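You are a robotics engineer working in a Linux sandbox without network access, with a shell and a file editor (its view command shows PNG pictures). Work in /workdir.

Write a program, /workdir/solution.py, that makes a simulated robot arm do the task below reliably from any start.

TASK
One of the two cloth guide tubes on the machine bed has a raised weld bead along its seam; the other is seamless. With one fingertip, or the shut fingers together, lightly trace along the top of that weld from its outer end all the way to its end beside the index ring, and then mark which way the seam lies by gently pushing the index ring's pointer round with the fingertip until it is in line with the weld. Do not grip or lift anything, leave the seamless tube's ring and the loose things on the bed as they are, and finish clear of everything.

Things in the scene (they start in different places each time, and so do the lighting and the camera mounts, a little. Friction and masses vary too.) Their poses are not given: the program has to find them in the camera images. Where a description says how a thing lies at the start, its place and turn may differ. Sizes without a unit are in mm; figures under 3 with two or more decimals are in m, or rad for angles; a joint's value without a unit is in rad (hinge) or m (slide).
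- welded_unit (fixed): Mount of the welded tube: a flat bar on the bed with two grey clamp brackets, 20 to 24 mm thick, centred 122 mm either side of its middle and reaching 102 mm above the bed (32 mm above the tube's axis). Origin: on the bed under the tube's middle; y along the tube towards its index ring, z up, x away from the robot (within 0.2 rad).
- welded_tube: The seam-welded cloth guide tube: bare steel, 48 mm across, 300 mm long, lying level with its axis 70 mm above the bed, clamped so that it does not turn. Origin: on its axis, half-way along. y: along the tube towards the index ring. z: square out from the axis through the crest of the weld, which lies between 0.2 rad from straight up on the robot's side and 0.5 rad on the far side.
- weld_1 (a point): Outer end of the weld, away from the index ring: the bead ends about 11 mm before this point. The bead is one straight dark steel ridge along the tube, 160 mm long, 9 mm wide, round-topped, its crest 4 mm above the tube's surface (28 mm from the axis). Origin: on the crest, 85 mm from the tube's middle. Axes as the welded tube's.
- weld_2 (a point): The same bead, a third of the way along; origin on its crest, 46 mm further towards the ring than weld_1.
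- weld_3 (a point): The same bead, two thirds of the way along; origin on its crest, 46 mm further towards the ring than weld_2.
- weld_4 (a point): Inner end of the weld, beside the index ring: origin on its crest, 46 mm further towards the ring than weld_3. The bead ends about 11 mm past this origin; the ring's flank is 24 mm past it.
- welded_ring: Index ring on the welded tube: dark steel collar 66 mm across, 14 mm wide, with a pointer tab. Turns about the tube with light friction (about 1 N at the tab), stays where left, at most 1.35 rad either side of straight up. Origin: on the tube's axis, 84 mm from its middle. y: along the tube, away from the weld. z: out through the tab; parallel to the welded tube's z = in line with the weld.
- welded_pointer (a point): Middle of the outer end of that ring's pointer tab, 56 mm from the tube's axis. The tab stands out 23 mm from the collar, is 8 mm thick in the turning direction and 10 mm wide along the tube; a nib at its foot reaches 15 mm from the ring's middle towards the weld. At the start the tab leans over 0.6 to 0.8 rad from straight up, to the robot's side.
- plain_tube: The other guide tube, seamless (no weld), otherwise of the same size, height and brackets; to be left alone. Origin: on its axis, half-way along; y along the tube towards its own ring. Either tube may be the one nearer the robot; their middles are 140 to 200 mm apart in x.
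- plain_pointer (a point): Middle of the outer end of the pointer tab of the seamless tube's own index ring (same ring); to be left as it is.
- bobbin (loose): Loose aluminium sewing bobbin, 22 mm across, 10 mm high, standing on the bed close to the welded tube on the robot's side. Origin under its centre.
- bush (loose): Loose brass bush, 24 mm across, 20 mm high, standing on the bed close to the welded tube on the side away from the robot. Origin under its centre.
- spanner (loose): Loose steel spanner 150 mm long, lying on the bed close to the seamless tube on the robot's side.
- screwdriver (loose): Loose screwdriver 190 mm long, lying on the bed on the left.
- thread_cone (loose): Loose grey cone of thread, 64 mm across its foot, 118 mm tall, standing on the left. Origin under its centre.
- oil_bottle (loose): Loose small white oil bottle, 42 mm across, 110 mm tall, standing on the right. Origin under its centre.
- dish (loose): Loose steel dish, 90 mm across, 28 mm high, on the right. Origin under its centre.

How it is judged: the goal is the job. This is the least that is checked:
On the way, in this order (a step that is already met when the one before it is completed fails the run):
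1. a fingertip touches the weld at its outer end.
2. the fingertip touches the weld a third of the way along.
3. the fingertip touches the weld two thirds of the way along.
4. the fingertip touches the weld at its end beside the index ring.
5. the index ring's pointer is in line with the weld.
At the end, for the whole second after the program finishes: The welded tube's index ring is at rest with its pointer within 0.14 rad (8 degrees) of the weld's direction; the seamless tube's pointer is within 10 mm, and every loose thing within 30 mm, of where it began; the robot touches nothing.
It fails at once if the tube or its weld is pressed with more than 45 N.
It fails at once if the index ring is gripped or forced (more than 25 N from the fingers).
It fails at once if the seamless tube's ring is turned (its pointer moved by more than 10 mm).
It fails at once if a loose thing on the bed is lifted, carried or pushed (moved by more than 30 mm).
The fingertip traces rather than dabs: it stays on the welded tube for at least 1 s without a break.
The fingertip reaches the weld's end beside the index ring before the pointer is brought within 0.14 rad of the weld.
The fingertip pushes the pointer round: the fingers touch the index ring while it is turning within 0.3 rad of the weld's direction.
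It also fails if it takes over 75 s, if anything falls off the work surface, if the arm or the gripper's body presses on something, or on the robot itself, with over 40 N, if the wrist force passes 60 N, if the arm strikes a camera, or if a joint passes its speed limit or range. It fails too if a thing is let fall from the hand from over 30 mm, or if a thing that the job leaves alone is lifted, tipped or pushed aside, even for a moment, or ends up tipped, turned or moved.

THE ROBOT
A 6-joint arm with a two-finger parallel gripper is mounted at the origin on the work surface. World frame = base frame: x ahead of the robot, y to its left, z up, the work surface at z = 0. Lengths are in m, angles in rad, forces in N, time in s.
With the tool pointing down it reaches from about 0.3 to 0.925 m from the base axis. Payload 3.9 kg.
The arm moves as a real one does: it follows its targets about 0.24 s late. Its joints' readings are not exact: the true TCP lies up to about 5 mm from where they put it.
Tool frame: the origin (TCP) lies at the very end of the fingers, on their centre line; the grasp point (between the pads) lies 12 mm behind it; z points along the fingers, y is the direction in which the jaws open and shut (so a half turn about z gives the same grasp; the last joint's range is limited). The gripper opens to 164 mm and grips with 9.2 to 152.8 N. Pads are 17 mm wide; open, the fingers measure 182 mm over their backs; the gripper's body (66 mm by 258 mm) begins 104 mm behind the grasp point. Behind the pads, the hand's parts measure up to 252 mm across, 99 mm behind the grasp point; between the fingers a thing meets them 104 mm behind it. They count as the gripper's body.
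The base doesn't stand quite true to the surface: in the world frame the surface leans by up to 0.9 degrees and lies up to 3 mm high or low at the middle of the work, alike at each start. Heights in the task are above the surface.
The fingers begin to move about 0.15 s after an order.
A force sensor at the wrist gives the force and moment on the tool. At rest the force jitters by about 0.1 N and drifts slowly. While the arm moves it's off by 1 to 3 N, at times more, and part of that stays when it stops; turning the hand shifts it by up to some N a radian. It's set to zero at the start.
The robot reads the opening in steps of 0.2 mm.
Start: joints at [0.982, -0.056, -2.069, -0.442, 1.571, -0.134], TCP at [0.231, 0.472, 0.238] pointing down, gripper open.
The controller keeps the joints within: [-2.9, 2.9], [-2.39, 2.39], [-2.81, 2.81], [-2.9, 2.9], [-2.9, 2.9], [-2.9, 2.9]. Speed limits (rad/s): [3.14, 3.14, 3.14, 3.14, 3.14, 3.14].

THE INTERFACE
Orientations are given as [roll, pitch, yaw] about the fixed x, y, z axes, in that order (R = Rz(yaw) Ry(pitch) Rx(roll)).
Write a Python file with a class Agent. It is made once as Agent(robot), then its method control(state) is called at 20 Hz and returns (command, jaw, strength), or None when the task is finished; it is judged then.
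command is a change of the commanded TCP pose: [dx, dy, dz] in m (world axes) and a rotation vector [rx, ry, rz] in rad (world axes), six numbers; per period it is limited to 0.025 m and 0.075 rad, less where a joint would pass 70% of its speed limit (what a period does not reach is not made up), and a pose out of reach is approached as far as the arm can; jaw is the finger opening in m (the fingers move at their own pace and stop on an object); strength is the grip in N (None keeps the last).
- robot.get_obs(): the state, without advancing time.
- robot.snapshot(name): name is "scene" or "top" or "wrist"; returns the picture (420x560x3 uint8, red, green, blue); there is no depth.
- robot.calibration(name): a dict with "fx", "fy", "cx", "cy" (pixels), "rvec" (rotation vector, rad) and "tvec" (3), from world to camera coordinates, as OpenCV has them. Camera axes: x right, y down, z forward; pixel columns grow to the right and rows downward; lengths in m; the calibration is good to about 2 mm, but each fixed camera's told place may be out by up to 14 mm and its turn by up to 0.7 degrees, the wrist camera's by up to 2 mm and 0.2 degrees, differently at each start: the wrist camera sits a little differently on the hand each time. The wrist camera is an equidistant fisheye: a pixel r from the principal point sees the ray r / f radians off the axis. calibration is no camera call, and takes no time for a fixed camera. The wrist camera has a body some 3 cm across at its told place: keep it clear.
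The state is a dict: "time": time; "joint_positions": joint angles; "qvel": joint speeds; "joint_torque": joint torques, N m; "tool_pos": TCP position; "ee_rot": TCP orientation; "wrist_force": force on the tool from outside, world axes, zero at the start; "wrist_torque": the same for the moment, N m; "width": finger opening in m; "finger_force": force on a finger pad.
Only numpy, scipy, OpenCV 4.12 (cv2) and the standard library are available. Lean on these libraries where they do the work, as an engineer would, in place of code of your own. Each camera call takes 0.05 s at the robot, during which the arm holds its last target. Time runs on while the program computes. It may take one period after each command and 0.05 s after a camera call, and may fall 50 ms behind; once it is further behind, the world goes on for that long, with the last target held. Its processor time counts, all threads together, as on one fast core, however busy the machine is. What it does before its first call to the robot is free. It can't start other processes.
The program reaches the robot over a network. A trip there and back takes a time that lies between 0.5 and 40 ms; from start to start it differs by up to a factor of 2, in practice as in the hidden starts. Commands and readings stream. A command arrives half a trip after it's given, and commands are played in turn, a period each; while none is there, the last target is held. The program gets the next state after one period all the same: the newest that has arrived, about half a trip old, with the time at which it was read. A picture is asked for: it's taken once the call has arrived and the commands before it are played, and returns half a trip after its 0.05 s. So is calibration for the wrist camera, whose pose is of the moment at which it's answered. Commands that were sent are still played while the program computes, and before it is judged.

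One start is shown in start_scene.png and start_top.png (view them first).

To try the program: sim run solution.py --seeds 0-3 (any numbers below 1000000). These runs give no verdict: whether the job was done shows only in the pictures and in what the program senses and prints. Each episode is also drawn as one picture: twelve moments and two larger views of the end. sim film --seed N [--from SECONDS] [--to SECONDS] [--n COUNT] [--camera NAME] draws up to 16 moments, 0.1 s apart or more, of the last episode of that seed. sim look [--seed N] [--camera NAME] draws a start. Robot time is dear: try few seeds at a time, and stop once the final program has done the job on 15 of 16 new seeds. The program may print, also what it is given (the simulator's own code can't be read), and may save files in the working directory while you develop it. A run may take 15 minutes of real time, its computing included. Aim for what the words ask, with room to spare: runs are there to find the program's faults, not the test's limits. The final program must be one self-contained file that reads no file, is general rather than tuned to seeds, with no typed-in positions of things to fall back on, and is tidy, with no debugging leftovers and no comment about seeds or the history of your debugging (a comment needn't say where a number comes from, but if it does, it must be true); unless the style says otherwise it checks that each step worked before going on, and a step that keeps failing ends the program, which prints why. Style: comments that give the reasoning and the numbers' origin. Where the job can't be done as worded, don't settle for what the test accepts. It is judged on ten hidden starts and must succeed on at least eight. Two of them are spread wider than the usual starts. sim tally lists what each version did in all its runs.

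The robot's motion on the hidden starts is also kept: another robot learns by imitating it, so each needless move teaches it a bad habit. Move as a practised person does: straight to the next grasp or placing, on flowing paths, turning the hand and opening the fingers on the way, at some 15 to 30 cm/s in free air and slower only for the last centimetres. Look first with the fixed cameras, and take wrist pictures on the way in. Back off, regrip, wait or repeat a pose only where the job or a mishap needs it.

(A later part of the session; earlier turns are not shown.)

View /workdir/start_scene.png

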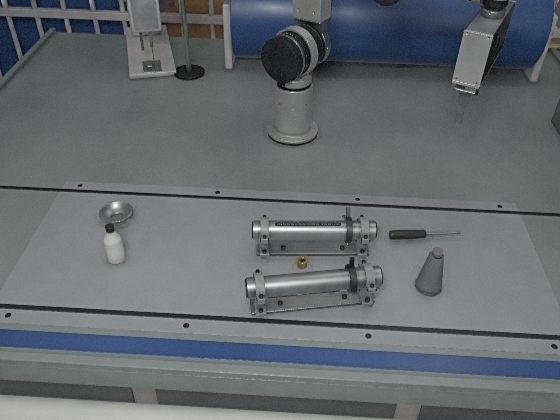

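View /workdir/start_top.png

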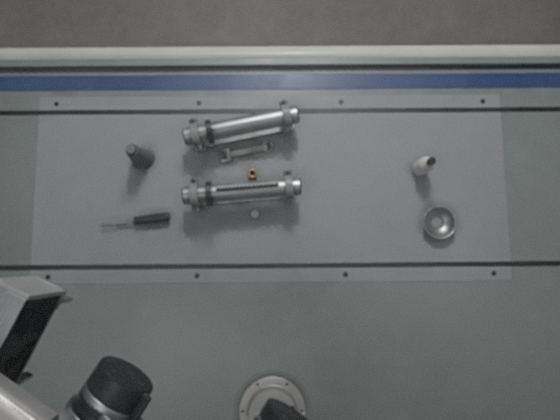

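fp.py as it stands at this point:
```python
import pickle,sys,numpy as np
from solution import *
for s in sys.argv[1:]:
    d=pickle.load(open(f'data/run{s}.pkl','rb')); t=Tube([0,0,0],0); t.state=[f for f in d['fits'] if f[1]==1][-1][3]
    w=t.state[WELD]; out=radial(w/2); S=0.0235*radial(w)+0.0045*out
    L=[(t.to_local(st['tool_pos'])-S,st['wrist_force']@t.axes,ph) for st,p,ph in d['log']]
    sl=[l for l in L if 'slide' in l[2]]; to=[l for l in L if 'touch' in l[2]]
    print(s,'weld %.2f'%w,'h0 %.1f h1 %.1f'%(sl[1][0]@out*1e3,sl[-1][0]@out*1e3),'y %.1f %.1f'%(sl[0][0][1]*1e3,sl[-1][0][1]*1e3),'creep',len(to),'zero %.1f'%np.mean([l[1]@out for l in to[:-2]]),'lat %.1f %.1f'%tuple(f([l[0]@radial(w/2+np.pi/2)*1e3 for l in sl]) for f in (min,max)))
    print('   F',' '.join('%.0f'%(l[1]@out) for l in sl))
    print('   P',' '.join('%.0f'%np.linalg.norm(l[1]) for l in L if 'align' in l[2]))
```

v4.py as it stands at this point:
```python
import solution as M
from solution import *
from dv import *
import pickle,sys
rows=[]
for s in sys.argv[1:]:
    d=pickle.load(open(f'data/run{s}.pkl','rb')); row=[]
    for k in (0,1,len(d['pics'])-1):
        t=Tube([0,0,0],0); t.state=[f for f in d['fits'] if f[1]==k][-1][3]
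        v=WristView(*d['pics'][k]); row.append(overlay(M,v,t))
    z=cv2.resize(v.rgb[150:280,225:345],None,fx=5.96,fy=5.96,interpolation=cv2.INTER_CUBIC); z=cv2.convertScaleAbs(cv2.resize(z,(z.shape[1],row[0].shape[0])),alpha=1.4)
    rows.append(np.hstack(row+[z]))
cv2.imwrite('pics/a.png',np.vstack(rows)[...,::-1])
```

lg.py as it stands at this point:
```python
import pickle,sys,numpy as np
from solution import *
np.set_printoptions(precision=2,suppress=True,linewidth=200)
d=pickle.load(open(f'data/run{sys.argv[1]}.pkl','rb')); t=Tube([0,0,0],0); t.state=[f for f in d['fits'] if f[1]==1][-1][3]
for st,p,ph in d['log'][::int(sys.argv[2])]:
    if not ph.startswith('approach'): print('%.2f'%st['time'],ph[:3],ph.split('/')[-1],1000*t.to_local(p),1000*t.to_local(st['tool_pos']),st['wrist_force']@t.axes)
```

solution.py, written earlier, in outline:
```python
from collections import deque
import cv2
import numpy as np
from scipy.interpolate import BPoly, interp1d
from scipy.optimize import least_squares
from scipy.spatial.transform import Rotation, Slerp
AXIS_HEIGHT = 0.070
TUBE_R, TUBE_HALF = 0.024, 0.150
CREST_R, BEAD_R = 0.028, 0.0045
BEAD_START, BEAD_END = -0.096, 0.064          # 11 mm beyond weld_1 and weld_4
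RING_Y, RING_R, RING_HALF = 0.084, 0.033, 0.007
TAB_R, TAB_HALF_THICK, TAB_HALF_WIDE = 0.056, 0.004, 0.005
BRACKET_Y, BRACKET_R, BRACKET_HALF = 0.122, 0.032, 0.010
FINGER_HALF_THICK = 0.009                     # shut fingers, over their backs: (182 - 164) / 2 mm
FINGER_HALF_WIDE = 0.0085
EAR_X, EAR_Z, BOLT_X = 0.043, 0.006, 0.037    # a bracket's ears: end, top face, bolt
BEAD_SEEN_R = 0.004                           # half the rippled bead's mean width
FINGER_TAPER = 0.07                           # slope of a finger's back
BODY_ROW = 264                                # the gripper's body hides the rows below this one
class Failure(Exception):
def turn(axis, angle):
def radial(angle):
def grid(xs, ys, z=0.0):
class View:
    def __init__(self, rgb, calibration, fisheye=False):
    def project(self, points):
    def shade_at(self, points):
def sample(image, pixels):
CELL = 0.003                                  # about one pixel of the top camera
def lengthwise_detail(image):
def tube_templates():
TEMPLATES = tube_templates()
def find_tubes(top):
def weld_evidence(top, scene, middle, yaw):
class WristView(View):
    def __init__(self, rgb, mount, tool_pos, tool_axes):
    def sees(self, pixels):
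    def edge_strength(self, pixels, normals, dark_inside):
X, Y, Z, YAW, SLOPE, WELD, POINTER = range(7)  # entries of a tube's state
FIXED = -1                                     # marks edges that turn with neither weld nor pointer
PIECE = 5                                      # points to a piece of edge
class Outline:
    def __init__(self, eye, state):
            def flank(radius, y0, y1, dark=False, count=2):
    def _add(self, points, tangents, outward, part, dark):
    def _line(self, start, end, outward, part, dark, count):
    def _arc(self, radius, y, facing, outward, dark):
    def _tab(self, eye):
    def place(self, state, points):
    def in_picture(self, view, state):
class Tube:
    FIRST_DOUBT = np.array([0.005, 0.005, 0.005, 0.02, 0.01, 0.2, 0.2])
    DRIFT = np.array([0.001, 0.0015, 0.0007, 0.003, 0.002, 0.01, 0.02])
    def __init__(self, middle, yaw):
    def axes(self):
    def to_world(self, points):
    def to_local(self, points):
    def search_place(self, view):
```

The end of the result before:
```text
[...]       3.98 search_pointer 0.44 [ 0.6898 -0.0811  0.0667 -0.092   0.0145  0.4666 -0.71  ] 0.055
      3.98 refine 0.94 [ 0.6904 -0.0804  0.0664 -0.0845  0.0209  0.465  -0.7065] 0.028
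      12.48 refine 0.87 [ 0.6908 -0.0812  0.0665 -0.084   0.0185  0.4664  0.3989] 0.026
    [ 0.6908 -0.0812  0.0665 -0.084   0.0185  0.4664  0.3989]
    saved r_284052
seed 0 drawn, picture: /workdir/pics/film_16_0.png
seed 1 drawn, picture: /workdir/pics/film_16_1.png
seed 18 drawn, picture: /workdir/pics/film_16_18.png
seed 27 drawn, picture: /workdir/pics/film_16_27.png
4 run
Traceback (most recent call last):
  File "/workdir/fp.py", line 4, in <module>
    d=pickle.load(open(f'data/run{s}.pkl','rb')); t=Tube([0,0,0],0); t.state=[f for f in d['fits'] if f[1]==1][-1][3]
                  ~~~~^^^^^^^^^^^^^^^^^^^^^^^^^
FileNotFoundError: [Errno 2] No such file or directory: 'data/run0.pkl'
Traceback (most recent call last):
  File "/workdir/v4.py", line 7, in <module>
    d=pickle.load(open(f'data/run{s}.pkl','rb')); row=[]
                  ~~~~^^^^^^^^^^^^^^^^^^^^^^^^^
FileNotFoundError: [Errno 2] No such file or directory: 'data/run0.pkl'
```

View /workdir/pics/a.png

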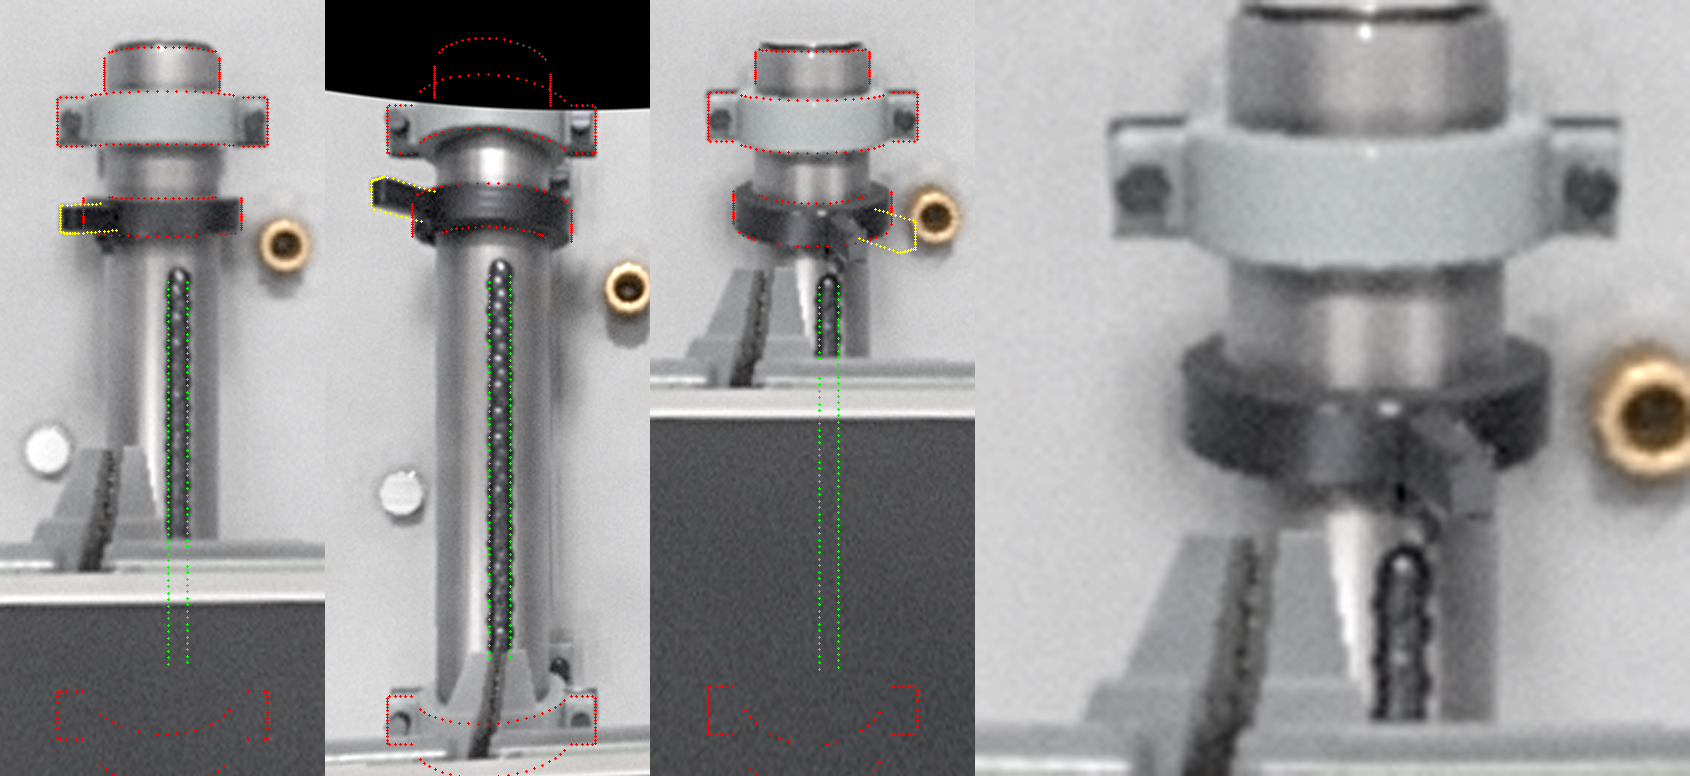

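```bash
cd /workdir; python3 fp.py 1 18 27; python3 v4.py 1 18 27; python3 lg.py 18 1 | grep -A52 -m1 ali; python3 lg.py 27 1 | tail -30
```

View /workdir/pics/a.png

```text
1 weld -0.19 h0 2.1 h1 2.5 y -90.4 56.0 creep 12 zero -0.1 lat 0.2 1.0
   F 3 5 5 5 4 5 6 6 6 6 5 5 5 5 5 5 6 5 5 5 6 5 6 5 6 6 6 5 6 6 6 6 5 6 6 5 6 6 6 6 10 6 5 6 6 6 6 6 6 6 5 6 6 6 6 6 6 6 6 8 7 6 6 6 6 6 5 6 6 6
   P 8 8 6 5 4 1 2 2 1 1 1 1 2 1 1 1 1 1 2 2 1 2 0 1 1 2 1 1 1 1 1 0 0 2 4 6 4 3 3 3 3 2 2 2 2 1 1 1 1 1 1 0 1 2 1 2 1 1 1 1 1 1 1 0 0 0 1 1
18 weld -0.10 h0 -1.3 h1 1.7 y -90.0 56.3 creep 23 zero -0.1 lat -0.0 0.4
   F 6 11 13 13 13 12 10 6 5 4 4 5 5 6 7 8 9 10 11 11 12 12 13 13 13 13 12 13 13 12 12 12 12 11 12 12 11 11 11 10 11 11 10 11 11 11 11 11 10 10 11 10 11 10 11 11 10 10 10 10 10 10 10 10 10 10 9 8 7 6
   P 8 7 5 3 1 1 2 1 2 2 1 2 1 2 2 1 1 1 1 1 1 1 1 0 1 1 1 0 1 0 0 0 2 5 8 6 5 3 2 2 1 1 1 1 2 1 1 1 1 1 1 1 1 1 1 1 1 0 1 1 1 1 1 1 0 1 0 0 0 1 1 1 1 1
27 weld 0.46 h0 6.5 h1 4.4 y -90.0 58.0 creep 5 zero -0.5 lat -0.4 0.6
   F 9 13 13 13 13 11 9 7 4 2 2 2 1 1 1 1 0 -0 0 0 -0 -0 -0 -0 0 0 0 -0 -0 0 0 -0 0 0 0 -0 -0 -0 -0 -0 -0 -0 -0 0 0 1 1 1 1 1 2 1 1 1 1 2 2 2 3 4 5 6 4 4 3 1 1 0 0 0
   P 1 2 2 2 1 1 1 1 1 1 2 2 1 1 1 1 1 1 1 2 2 1 1 1 1 1 1 1 1 1 0 1 2 6 8 4 4 4 3 3 3 3 3 2 2 2 2 2 1 2 2 2 2 2 2 2 2 2 2 2 2 2 2 2 2 2 2 1 2 2 2 2 1 1 1 1 1 1 1 1 1 1 1 1 1 1 1 1
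8.43 ali follow [-2.61 57.94 30.62] [-2.73 56.65 29.55] [-1.85 -4.89  5.83]
8.48 ali follow [-2.68 57.94 32.84] [-2.78 56.91 29.54] [-1.66 -4.43  5.2 ]
8.53 ali follow [-2.99 57.95 36.71] [-2.87 57.24 29.55] [-0.76 -3.11  3.66]
8.58 ali follow [-3.88 57.97 42.06] [-3.07 57.69 29.5 ] [-0.03 -1.53  2.38]
8.63 ali follow [-5.85 58.07 48.74] [-3.56 58.14 29.67] [-0.04  0.22 -1.12]
8.68 ali follow [-9.14 58.33 55.59] [-3.95 58.24 30.89] [-0.36 -0.15 -1.21]
8.73 ali follow [-13.61  58.85  61.73] [-4.17 58.28 33.51] [ 0.54 -0.44 -1.45]
8.78 ali follow [-19.1   59.76  66.91] [-4.68 58.32 37.33] [ 0.8   0.03 -1.2 ]
8.83 ali follow [-25.31  61.18  70.87] [-5.76 58.39 42.08] [ 1.31 -0.06 -0.89]
8.88 ali follow [-31.59  63.11  73.31] [-7.64 58.62 47.34] [ 1.36 -0.53 -1.23]
8.93 ali follow [-37.36  65.46  74.19] [-10.39  59.09  52.67] [-0.03 -0.52 -0.78]
8.98 ali follow [-42.29  68.07  73.64] [-13.42  59.99  58.27] [ 1.44 -0.28  0.57]
9.03 ali follow [-46.32  70.82  71.77] [-17.37  61.12  63.09] [ 0.34 -0.27  1.22]
9.08 ali follow [-49.52  73.67  68.57] [-22.24  62.5   66.62] [ 0.48 -0.88  1.51]
9.13 ali follow [-51.96  76.55  63.81] [-27.42  64.13  68.88] [ 0.17 -0.82  1.34]
9.18 ali follow [-53.64  79.29  57.25] [-32.42  66.09  69.98] [-0.44 -0.28  0.4 ]
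9.23 ali follow [-54.5   81.34  49.97] [-36.99  68.27  69.86] [-0.56  0.08  0.79]
9.28 ali follow [-54.89  82.72  42.49] [-41.25  70.56  68.28] [-0.16 -0.15  0.84]
9.33 ali follow [-55.02  83.51  35.58] [-44.89  72.93  65.59] [-0.47 -0.03  0.93]
9.38 ali follow [-55.06  83.85  30.17] [-47.38  75.35  62.03] [-0.09 -0.22  0.94]
9.43 ali follow [-55.06  83.97  26.32] [-49.38  77.49  57.21] [-0.67 -0.19  0.58]
9.48 ali follow [-55.06  84.    24.15] [-51.01  79.22  51.59] [-0.5   0.54  0.4 ]
9.53 ali follow [-55.06  84.    23.2 ] [-52.25  80.57  45.82] [-0.68  0.11  0.09]
9.58 ali follow [-54.11  84.    24.49] [-53.19  81.57  40.43] [ 0.02 -0.12 -0.36]
9.63 ali follow [-52.93  84.    26.08] [-53.87  82.29  35.78] [-0.08  0.24 -0.71]
9.68 ali follow [-51.75  84.    27.68] [-54.26  82.78  32.2 ] [-0.04  0.09 -1.07]
9.73 ali follow [-50.57  84.    29.27] [-54.33  83.16  29.81] [-0.68 -0.04 -1.08]
9.78 ali follow [-49.26  84.    30.76] [-54.1   83.39  28.49] [-0.14  0.29 -0.24]
9.83 ali follow [-47.83  84.    32.14] [-54.13  83.41  27.57] [-0.73 -0.35 -1.19]
9.88 ali follow [-46.35  84.    33.46] [-53.37  83.69  27.77] [-0.14 -0.26 -0.24]
9.93 ali follow [-44.83  84.    34.74] [-52.32  84.07  28.55] [ 0.11 -0.15  0.43]
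9.98 ali follow [-43.26  84.    35.95] [-51.22  84.42  29.52] [ 0.11  0.01 -0.03]
10.03 ali follow [-41.65  84.    37.12] [-50.18  84.52  30.36] [-1.61 -0.88  0.43]
10.08 ali follow [-40.    84.    38.22] [-48.98  84.52  31.33] [-4.15 -1.48  2.76]
10.13 ali follow [-38.31  84.    39.26] [-47.61  84.55  32.42] [-6.24 -1.86  4.99]
10.18 ali follow [-36.59  84.    40.25] [-46.04  84.58  33.66] [-4.26 -1.55  3.2 ]
10.23 ali follow [-34.83  84.    41.17] [-44.38  84.57  34.97] [-3.58 -0.91  2.95]
10.28 ali follow [-33.04  84.    42.03] [-42.64  84.53  36.32] [-2.91 -1.06  1.53]
10.33 ali follow [-31.22  84.    42.83] [-40.89  84.48  37.65] [-2.06 -0.19  0.27]
10.38 ali follow [-29.37  84.    43.56] [-39.15  84.43  38.78] [-1.66  0.13  0.19]
10.43 ali follow [-27.5   84.    44.22] [-37.44  84.41  39.79] [-1.34  0.43 -0.11]
10.48 ali follow [-25.61  84.    44.82] [-35.74  84.39  40.68] [-1.06  0.43 -0.11]
10.53 ali follow [-23.7   84.    45.35] [-33.96  84.37  41.54] [-1.17  0.73 -0.36]
10.58 ali follow [-21.77  84.    45.81] [-32.18  84.35  42.34] [-1.19  0.76 -0.19]
10.63 ali follow [-19.91  84.    46.19] [-30.36  84.35  43.08] [-1.43  1.18 -0.08]
10.68 ali follow [-19.18  84.    46.32] [-28.52  84.32  43.75] [-0.88  0.54  0.1 ]
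10.73 ali arrive [-19.18  84.    46.32] [-26.67  84.3   44.36] [-1.04  0.58 -0.32]
10.78 ali arrive [-19.18  84.    46.32] [-24.87  84.27  44.91] [-0.55  0.48 -0.35]
10.83 ali arrive [-19.18  84.    46.32] [-23.33  84.27  45.34] [-0.38  0.72 -0.11]
10.88 ali arrive [-19.18  84.    46.32] [-22.12  84.22  45.66] [-0.48  0.35 -0.02]
10.93 ali arrive [-19.18  84.    46.32] [-21.24  84.2   45.88] [-0.59  0.54 -0.35]
10.98 ali arrive [-19.18  84.    46.32] [-20.62  84.19  46.04] [-0.71 -0.03 -0.68]
11.03 ali arrive [-19.18  84.    46.32] [-20.18  84.18  46.15] [-0.43  0.01 -0.47]
11.08 ali follow [ 8.02 84.   42.85] [-1.19 84.24 46.06] [-1.45  1.79  0.9 ]
11.13 ali arrive [ 8.02 84.   42.85] [ 0.76 84.25 45.63] [-1.34  1.28  1.39]
11.18 ali arrive [ 8.02 84.   42.85] [ 2.59 84.28 45.14] [-1.44  1.05  1.35]
11.23 ali arrive [ 8.02 84.   42.85] [ 4.11 84.23 44.62] [-0.74  1.06  1.15]
11.28 ali arrive [ 8.02 84.   42.85] [ 5.28 84.22 44.17] [-0.97  0.74  1.15]
11.33 ali arrive [ 8.02 84.   42.85] [ 6.14 84.2  43.85] [-1.03  1.04  1.25]
11.38 ali arrive [ 8.02 84.   42.85] [ 6.74 84.2  43.58] [-1.1   0.83  1.17]
11.43 ali arrive [ 8.02 84.   42.85] [ 7.18 84.2  43.41] [-0.82  0.86  1.09]
11.48 ali arrive [ 8.02 84.   42.85] [ 7.48 84.22 43.31] [-0.67  1.01  0.79]
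11.53 ali follow [ 7.35 84.   43.09] [ 7.66 84.21 43.2 ] [-0.77  0.83  1.23]
11.58 ali follow [ 5.44 84.   43.99] [ 7.8  84.2  43.14] [-0.77  0.64  1.15]
11.63 ali follow [ 2.48 84.   45.9 ] [ 7.85 84.21 43.12] [-0.78  0.6   1.25]
11.68 ali follow [-1.35 84.   49.02] [ 7.86 84.2  43.16] [-0.77  0.72  1.1 ]
11.73 ali follow [-5.88 84.   53.46] [ 7.61 84.14 43.37] [ 0.85  0.22 -0.07]
11.78 ali follow [-10.73  84.    58.86] [ 6.44 84.09 43.98] [ 0.66 -0.04 -0.7 ]
11.83 ali follow [-15.34  84.    64.49] [ 4.42 84.14 45.2 ] [ 0.83  0.53 -0.78]
11.88 ali follow [-19.77  84.    70.26] [ 1.71 84.23 47.32] [ 0.27  0.37 -0.45]
11.93 ali follow [-24.06  84.    76.13] [-1.54 84.34 50.3 ] [ 0.15  0.63 -1.19]
11.98 ali follow [-28.25  84.    82.08] [-5.1  84.46 54.15] [ 0.31  0.44 -0.83]
12.03 ali follow [-32.34  84.    88.08] [-8.9  84.6  58.64] [ 0.53  0.72 -0.61]
12.08 ali follow [-35.85  84.    93.37] [-12.87  84.72  63.56] [-0.38  0.62 -0.2 ]
12.13 ali follow [-38.55  84.    97.5 ] [-16.9   84.74  68.8 ] [-0.11  0.59  0.03]
12.18 ali follow [-40.46  84.   100.46] [-20.89  84.75  74.22] [-0.54  0.09  0.51]
12.23 ali follow [-41.6   84.   102.25] [-24.71  84.75  79.66] [-0.35  0.57  0.63]
12.28 ali follow [-41.98  84.   102.85] [-28.27  84.72  84.76] [-0.45  0.09  0.53]
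12.33 ali arrive [-41.98  84.   102.85] [-31.44  84.67  89.33] [-0.45  0.67  0.91]
12.38 ali arrive [-41.98  84.   102.85] [-34.1   84.56  93.14] [-0.11  0.24  1.05]
12.43 ali arrive [-41.98  84.   102.85] [-36.26  84.48  96.05] [-0.62  0.55  0.55]
12.48 ali arrive [-41.98  84.   102.85] [-37.9   84.38  98.18] [-0.6   0.4   0.52]
12.53   [-41.98  84.   102.85] [-39.12  84.31  99.64] [-0.14  0.13  0.31]
```

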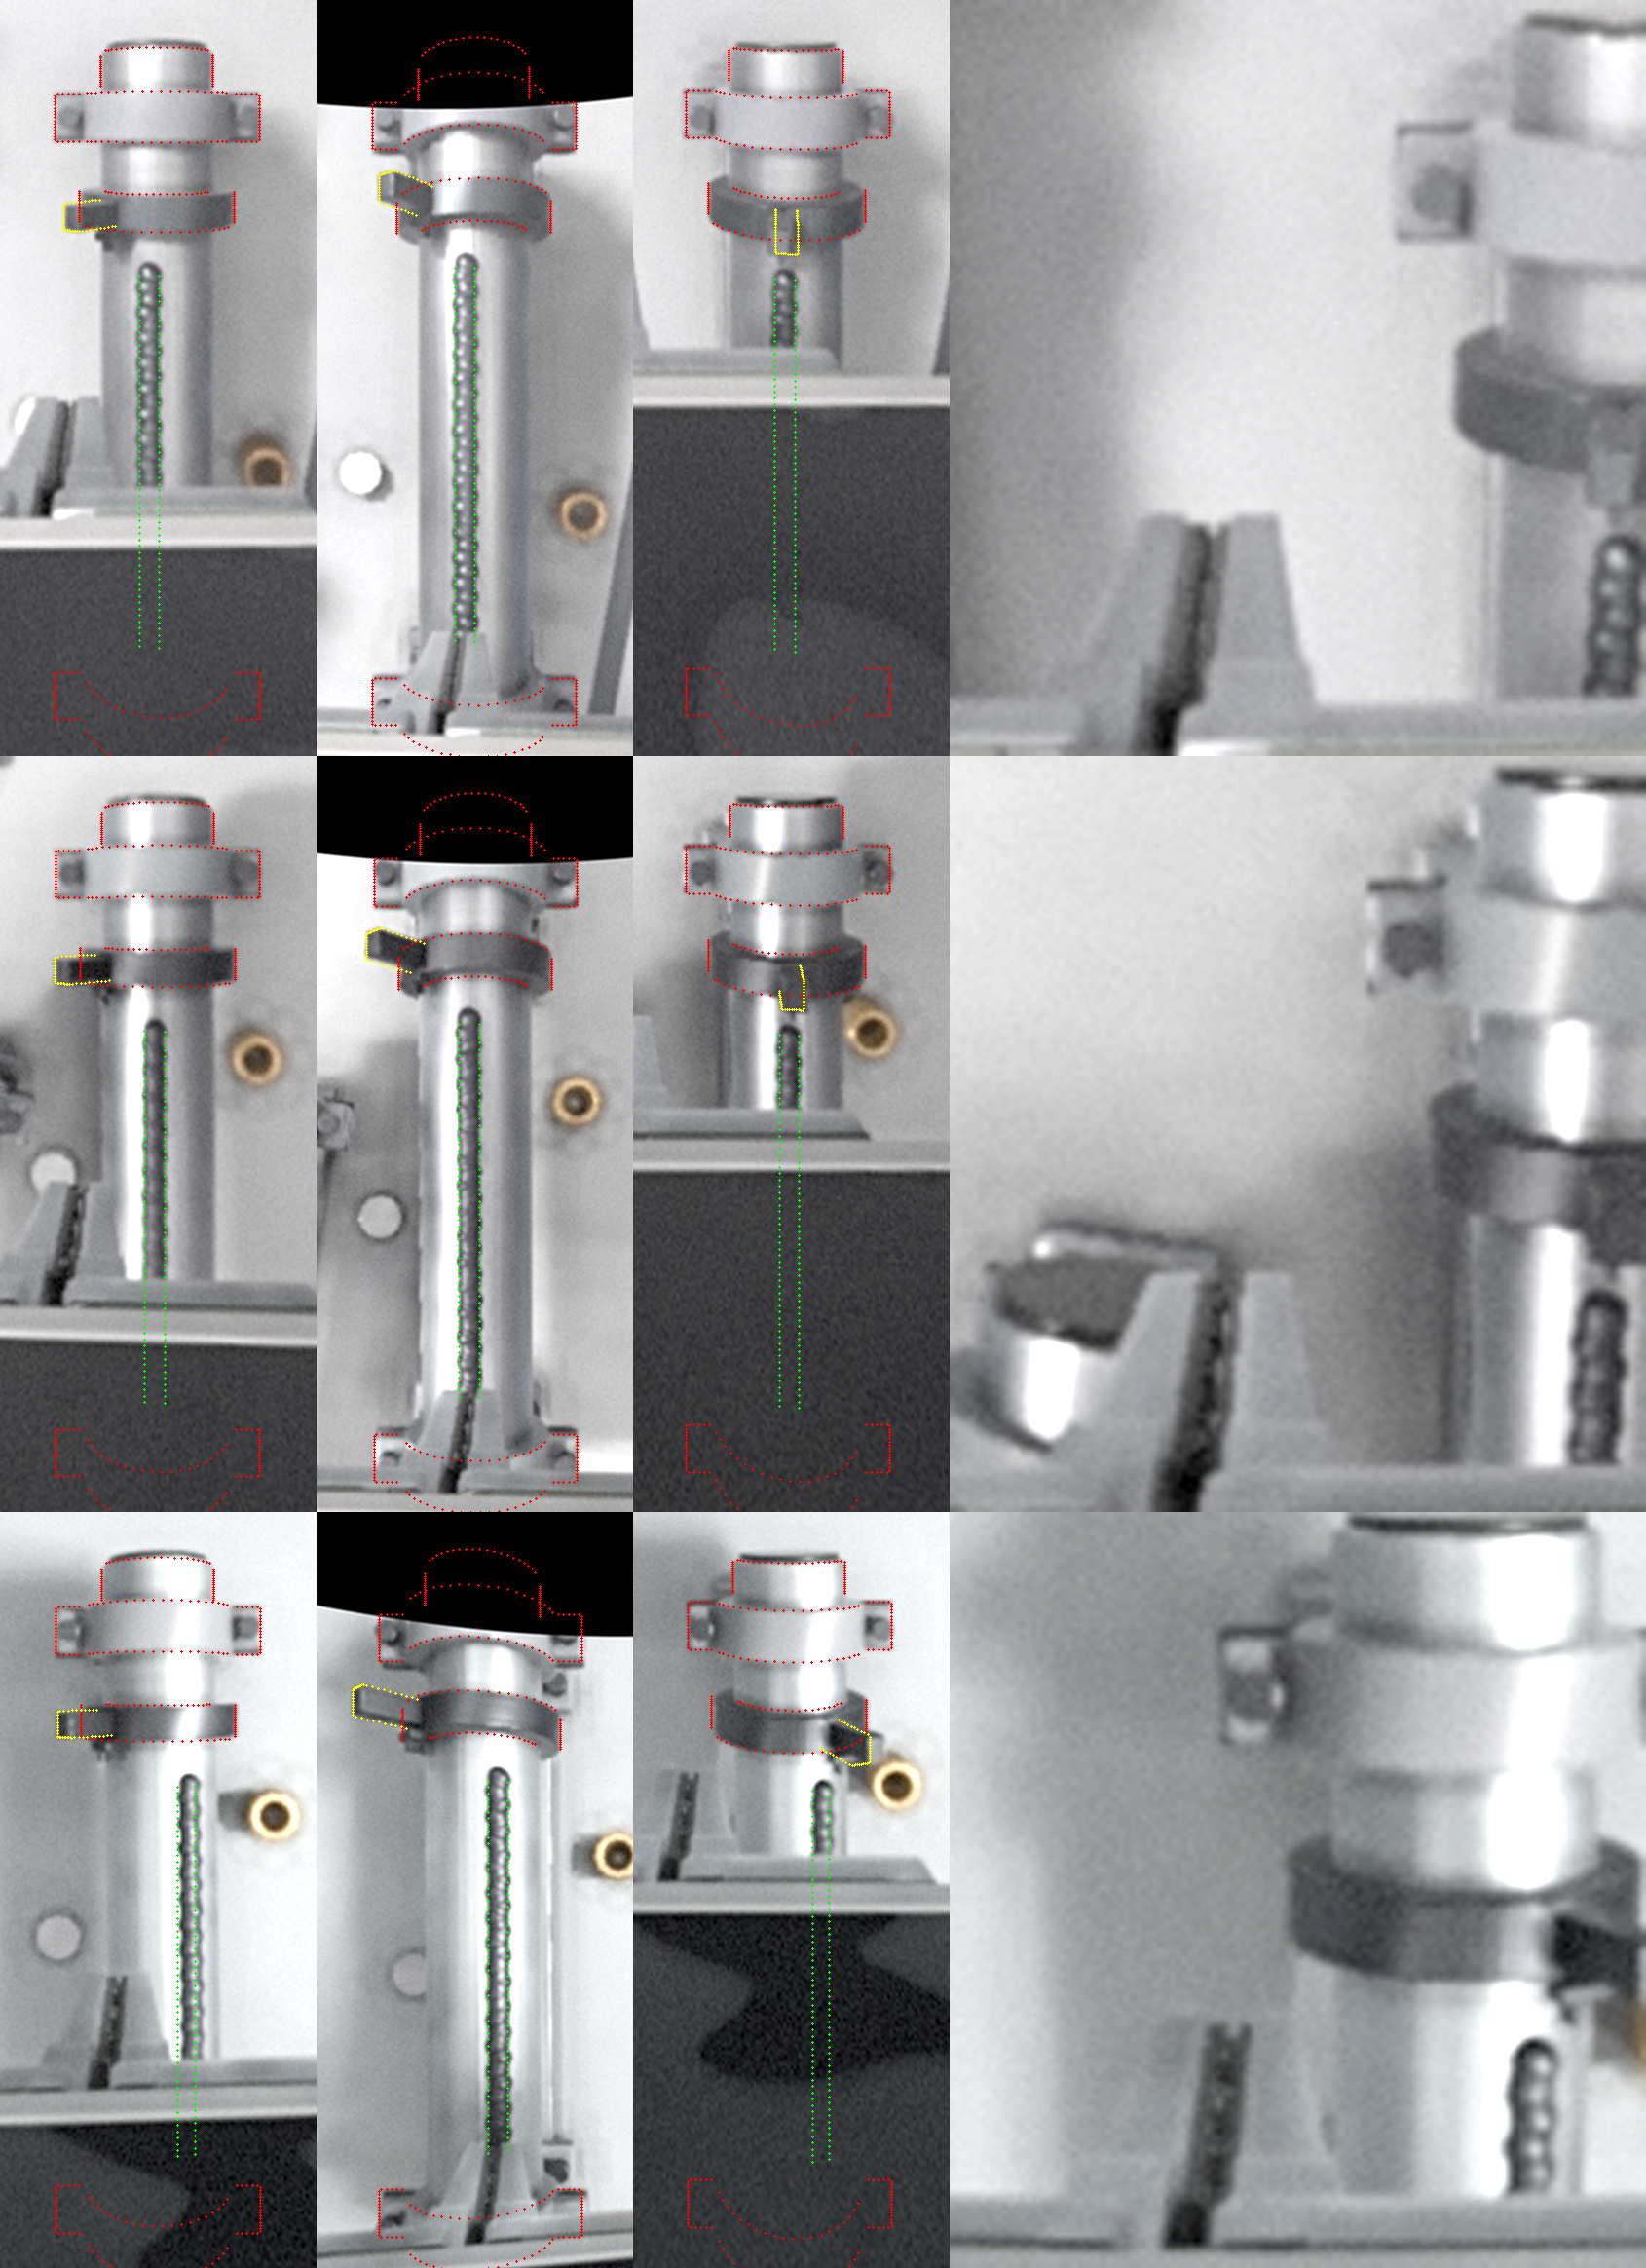

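```bash
cd /workdir; cat > t1.py <<'E'
import solution as M
from solution import *
import pickle,glob
np.set_printoptions(precision=3,suppress=True,linewidth=220)
def views():
    for s in (1,2,18,27):
        d=pickle.load(open(f'data/run{s}.pkl','rb'))
        for k in range(3):
            t=Tube([0,0,0],0); t.state=[f for f in d['fits'] if f[1]==k][-1][3].copy()
            yield s,k,WristView(*d['pics'][k]),t
    d=pickle.load(open(sorted(glob.glob('data/w_*'))[0],'rb')); x,y,a=d['guess']
    for k,(im,c,A,B,E) in enumerate(d['pics'][1:3]):
        Rt=turn('xyz',B['ee_rot']); Rc=Rotation.from_rotvec(c['rvec']).as_matrix()
        v=WristView(im,dict(c,rvec=Rotation.from_matrix(Rc@Rt).as_rotvec(),tvec=Rc@B['tool_pos']+c['tvec']),A['tool_pos'],turn('xyz',A['ee_rot']))
        t=Tube([x,y,0.07],a); t.search_place(v);t.search_weld(v);t.refine(v); yield 0,k,v,t
def tab_score(v,t,ang):
    R=turn('y',ang); eye=t.to_local(v.eye)@R
    half = np.array([TAB_HALF_THICK, TAB_HALF_WIDE, (TAB_R - RING_R) / 2]); middle = np.array([0, RING_Y, TAB_R - half[2]]); x,y,z=np.eye(3)
    P=[]
    for a, b in ((x, y), (x, -y), (-x, y), (-x, -y), (z, x), (z, -x), (z, y), (z, -y)):
        e=middle+(a+b)*half; s=eye-e
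        if s@a>0 or s@b>0: P.append(e+np.linspace(-.75,.75,7)[:,None]*(1-abs(a+b))*half)
    px=v.project(t.to_world(np.array(P)@R.T)); n=(px[:,-1:]-px[:,:1])[...,::-1]*[1,-1]; n/=np.linalg.norm(n,axis=-1,keepdims=True)
    g=sample(v.gradient,px); m=np.linalg.norm(g,axis=-1); c=(g*n).sum(-1)/(m+1e-9)
    return abs((c**3*m/(m+0.02)).mean(1)).mean()
if __name__=='__main__':
  for s,k,v,t in views():
    A=np.arange(-1.1,1.0,0.02); S=np.array([tab_score(v,t,a) for a in A])
    pk=[i for i in range(1,len(A)-1) if S[i]>=S[max(i-3,0):i+4].max()]; pk.sort(key=lambda i:-S[i])
    t2=Tube(t.state[:3],t.state[3]); t2.state=t.state.copy(); t2.state[[Z,SLOPE]]=0.0705,0.006; t2.covariance[Z,Z]=1e-8; t2.covariance[SLOPE,SLOPE]=1e-8; t2.refine(v);t2.covariance[WELD,WELD]=.04;t2.refine(v)
    print(s,k,'weld',t.state[WELD].round(3),'alone',t2.state[:6],[(round(float(A[i]),2),round(float(S[i]),2)) for i in pk[:4]])
  # clearance to the other tube
  cl=[]
  for i in [*range(8),*range(10,60)]:
    d=pickle.load(open(f'data/s{i}.pkl','rb')); top=View(d['top'],d['top_c']); sc=View(d['scene'],d['scene_c'])
    T=find_tubes(top); E=[weld_evidence(top,sc,*f) for f in T]
    if len(T)<2: print(i,'one',E); continue
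    if E[0]<E[1]: T=T[::-1];E=E[::-1]
    p=Tube(*T[1]).to_local(Tube(*T[0]).to_world([-0.064,0.084,0])); cl.append((p[0],p[1],i,*E,*T[0][0][:2]))
  cl=np.array(sorted(cl)); print(cl[:10]); print(cl[np.argsort(cl[:,3]-cl[:,4])][:8])
E
OMP_NUM_THREADS=1 python3 t1.py
```

```text
1 0 weld -0.181 alone [ 0.701  0.053  0.07   0.171  0.005 -0.188] [(-0.66, 0.62), (-0.5, 0.48), (-0.4, 0.42), (-0.14, 0.29)]
1 1 weld -0.188 alone [ 0.701  0.054  0.069  0.172  0.005 -0.191] [(-0.66, 0.63), (0.02, 0.34), (-0.14, 0.3), (0.26, 0.29)]
1 2 weld -0.189 alone [ 0.701  0.053  0.07   0.174  0.006 -0.198] [(-0.22, 0.39), (-0.08, 0.37), (0.02, 0.33), (-0.46, 0.25)]
2 0 weld 0.239 alone [ 0.573 -0.048  0.07  -0.177  0.005  0.277] [(-0.68, 0.76), (0.38, 0.5), (-0.34, 0.46), (0.58, 0.41)]
2 1 weld 0.251 alone [ 0.573 -0.048  0.068 -0.175  0.005  0.262] [(-0.68, 0.77), (0.12, 0.4), (0.42, 0.36), (0.28, 0.34)]
2 2 weld 0.256 alone [ 0.573 -0.047  0.068 -0.174  0.005  0.29 ] [(0.06, 0.44), (0.26, 0.44), (-0.12, 0.31), (0.42, 0.3)]
18 0 weld -0.084 alone [ 0.599  0.058  0.07  -0.182  0.006 -0.093] [(-0.74, 0.72), (0.4, 0.43), (0.0, 0.41), (0.16, 0.38)]
18 1 weld -0.1 alone [ 0.599  0.059  0.071 -0.179  0.003 -0.119] [(-0.74, 0.74), (0.24, 0.3), (-0.3, 0.23), (0.44, 0.22)]
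18 2 weld -0.105 alone [ 0.599  0.059  0.07  -0.177  0.006 -0.133] [(-0.1, 0.45), (-0.32, 0.31), (0.26, 0.28), (-0.48, 0.28)]
27 0 weld 0.467 alone [ 0.689 -0.081  0.07  -0.1    0.007  0.528] [(-0.74, 0.54), (-0.02, 0.45), (-0.12, 0.44), (-0.26, 0.43)]
27 1 weld 0.465 alone [ 0.691 -0.082  0.07  -0.077  0.006  0.468] [(-0.72, 0.71), (0.36, 0.26), (0.54, 0.26), (0.68, 0.26)]
27 2 weld 0.466 alone [ 0.692 -0.082  0.07  -0.077  0.006  0.465] [(0.52, 0.51), (-0.36, 0.33), (0.38, 0.31), (0.08, 0.28)]
0 0 weld 0.424 alone [ 0.461 -0.018  0.07  -0.209  0.005  0.497] [(-0.6, 0.69), (-0.36, 0.58), (-0.14, 0.57), (0.3, 0.57)]
0 1 weld 0.386 alone [ 0.464 -0.019  0.069 -0.195  0.005  0.404] [(-0.64, 0.74), (0.18, 0.37), (0.36, 0.35), (-0.2, 0.31)]
7 one [np.float32(0.12350495)]
[[-0.322  0.049 41.     0.122  0.025  0.473 -0.025]
 [-0.321  0.163 38.     0.19   0.023  0.616 -0.02 ]
 [-0.294 -0.01  36.     0.132  0.02   0.464 -0.086]
 [-0.293  0.024  6.     0.086  0.023  0.444  0.065]
 [-0.273 -0.042 45.     0.148  0.023  0.507 -0.069]
 [-0.262  0.075 11.     0.149  0.019  0.484  0.106]
 [-0.26   0.14  49.     0.161  0.015  0.511 -0.013]
 [-0.256  0.143 25.     0.138  0.045  0.524 -0.008]
 [-0.251 -0.013 34.     0.146  0.013  0.585 -0.061]
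 [-0.25   0.022 30.     0.17   0.061  0.52   0.035]]
[[ 0.121  0.157 32.     0.079  0.045  0.622  0.094]
 [-0.293  0.024  6.     0.086  0.023  0.444  0.065]
 [ 0.058  0.077 20.     0.076  0.007  0.588 -0.057]
 [-0.191 -0.051 21.     0.133  0.054  0.545 -0.032]
 [-0.232  0.024 23.     0.125  0.043  0.5    0.064]
 [-0.194 -0.003 42.     0.14   0.054  0.562 -0.02 ]
 [-0.227  0.047 43.     0.12   0.035  0.483 -0.088]
 [-0.233 -0.187  2.     0.137  0.05   0.584 -0.043]]
```

```bash
cd /workdir; sed -i 's/print(cl\[:10\])/print(cl[cl[:,0]>0][:10])/' t1.py; OMP_NUM_THREADS=1 python3 t1.py | sed -n 16,26p; python3 - <<'E'
import cv2,numpy as np
L=[]
for s in (20,18,52,24,16,39,53,14):
    a=cv2.imread(f'/workdir/looks/top_{s}.png')[130:260,160:290]
    L.append(cv2.resize(a,None,fx=3.5,fy=3.5,interpolation=cv2.INTER_CUBIC))
cv2.imwrite('/workdir/pics/a.png',cv2.convertScaleAbs(np.vstack([np.hstack(L[:4]),np.hstack(L[4:])]),alpha=1.5))
E
```

View /workdir/pics/a.png

```text
[[ 0.024  0.189 18.     0.16   0.024  0.61   0.078]
 [ 0.033  0.178 39.     0.129  0.016  0.602  0.139]
 [ 0.044  0.056 52.     0.155  0.019  0.572  0.015]
 [ 0.054 -0.068 31.     0.137  0.009  0.654 -0.183]
 [ 0.054 -0.045 35.     0.178  0.024  0.557 -0.176]
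 [ 0.058  0.077 20.     0.076  0.007  0.588 -0.057]
 [ 0.063  0.15  24.     0.176  0.013  0.598  0.081]
 [ 0.068  0.165  3.     0.14   0.011  0.585  0.059]
 [ 0.071  0.036 54.     0.136  0.035  0.588 -0.051]
 [ 0.072  0.093 53.     0.155  0.019  0.655  0.057]]
[[ 0.121  0.157 32.     0.079  0.045  0.622  0.094]
```

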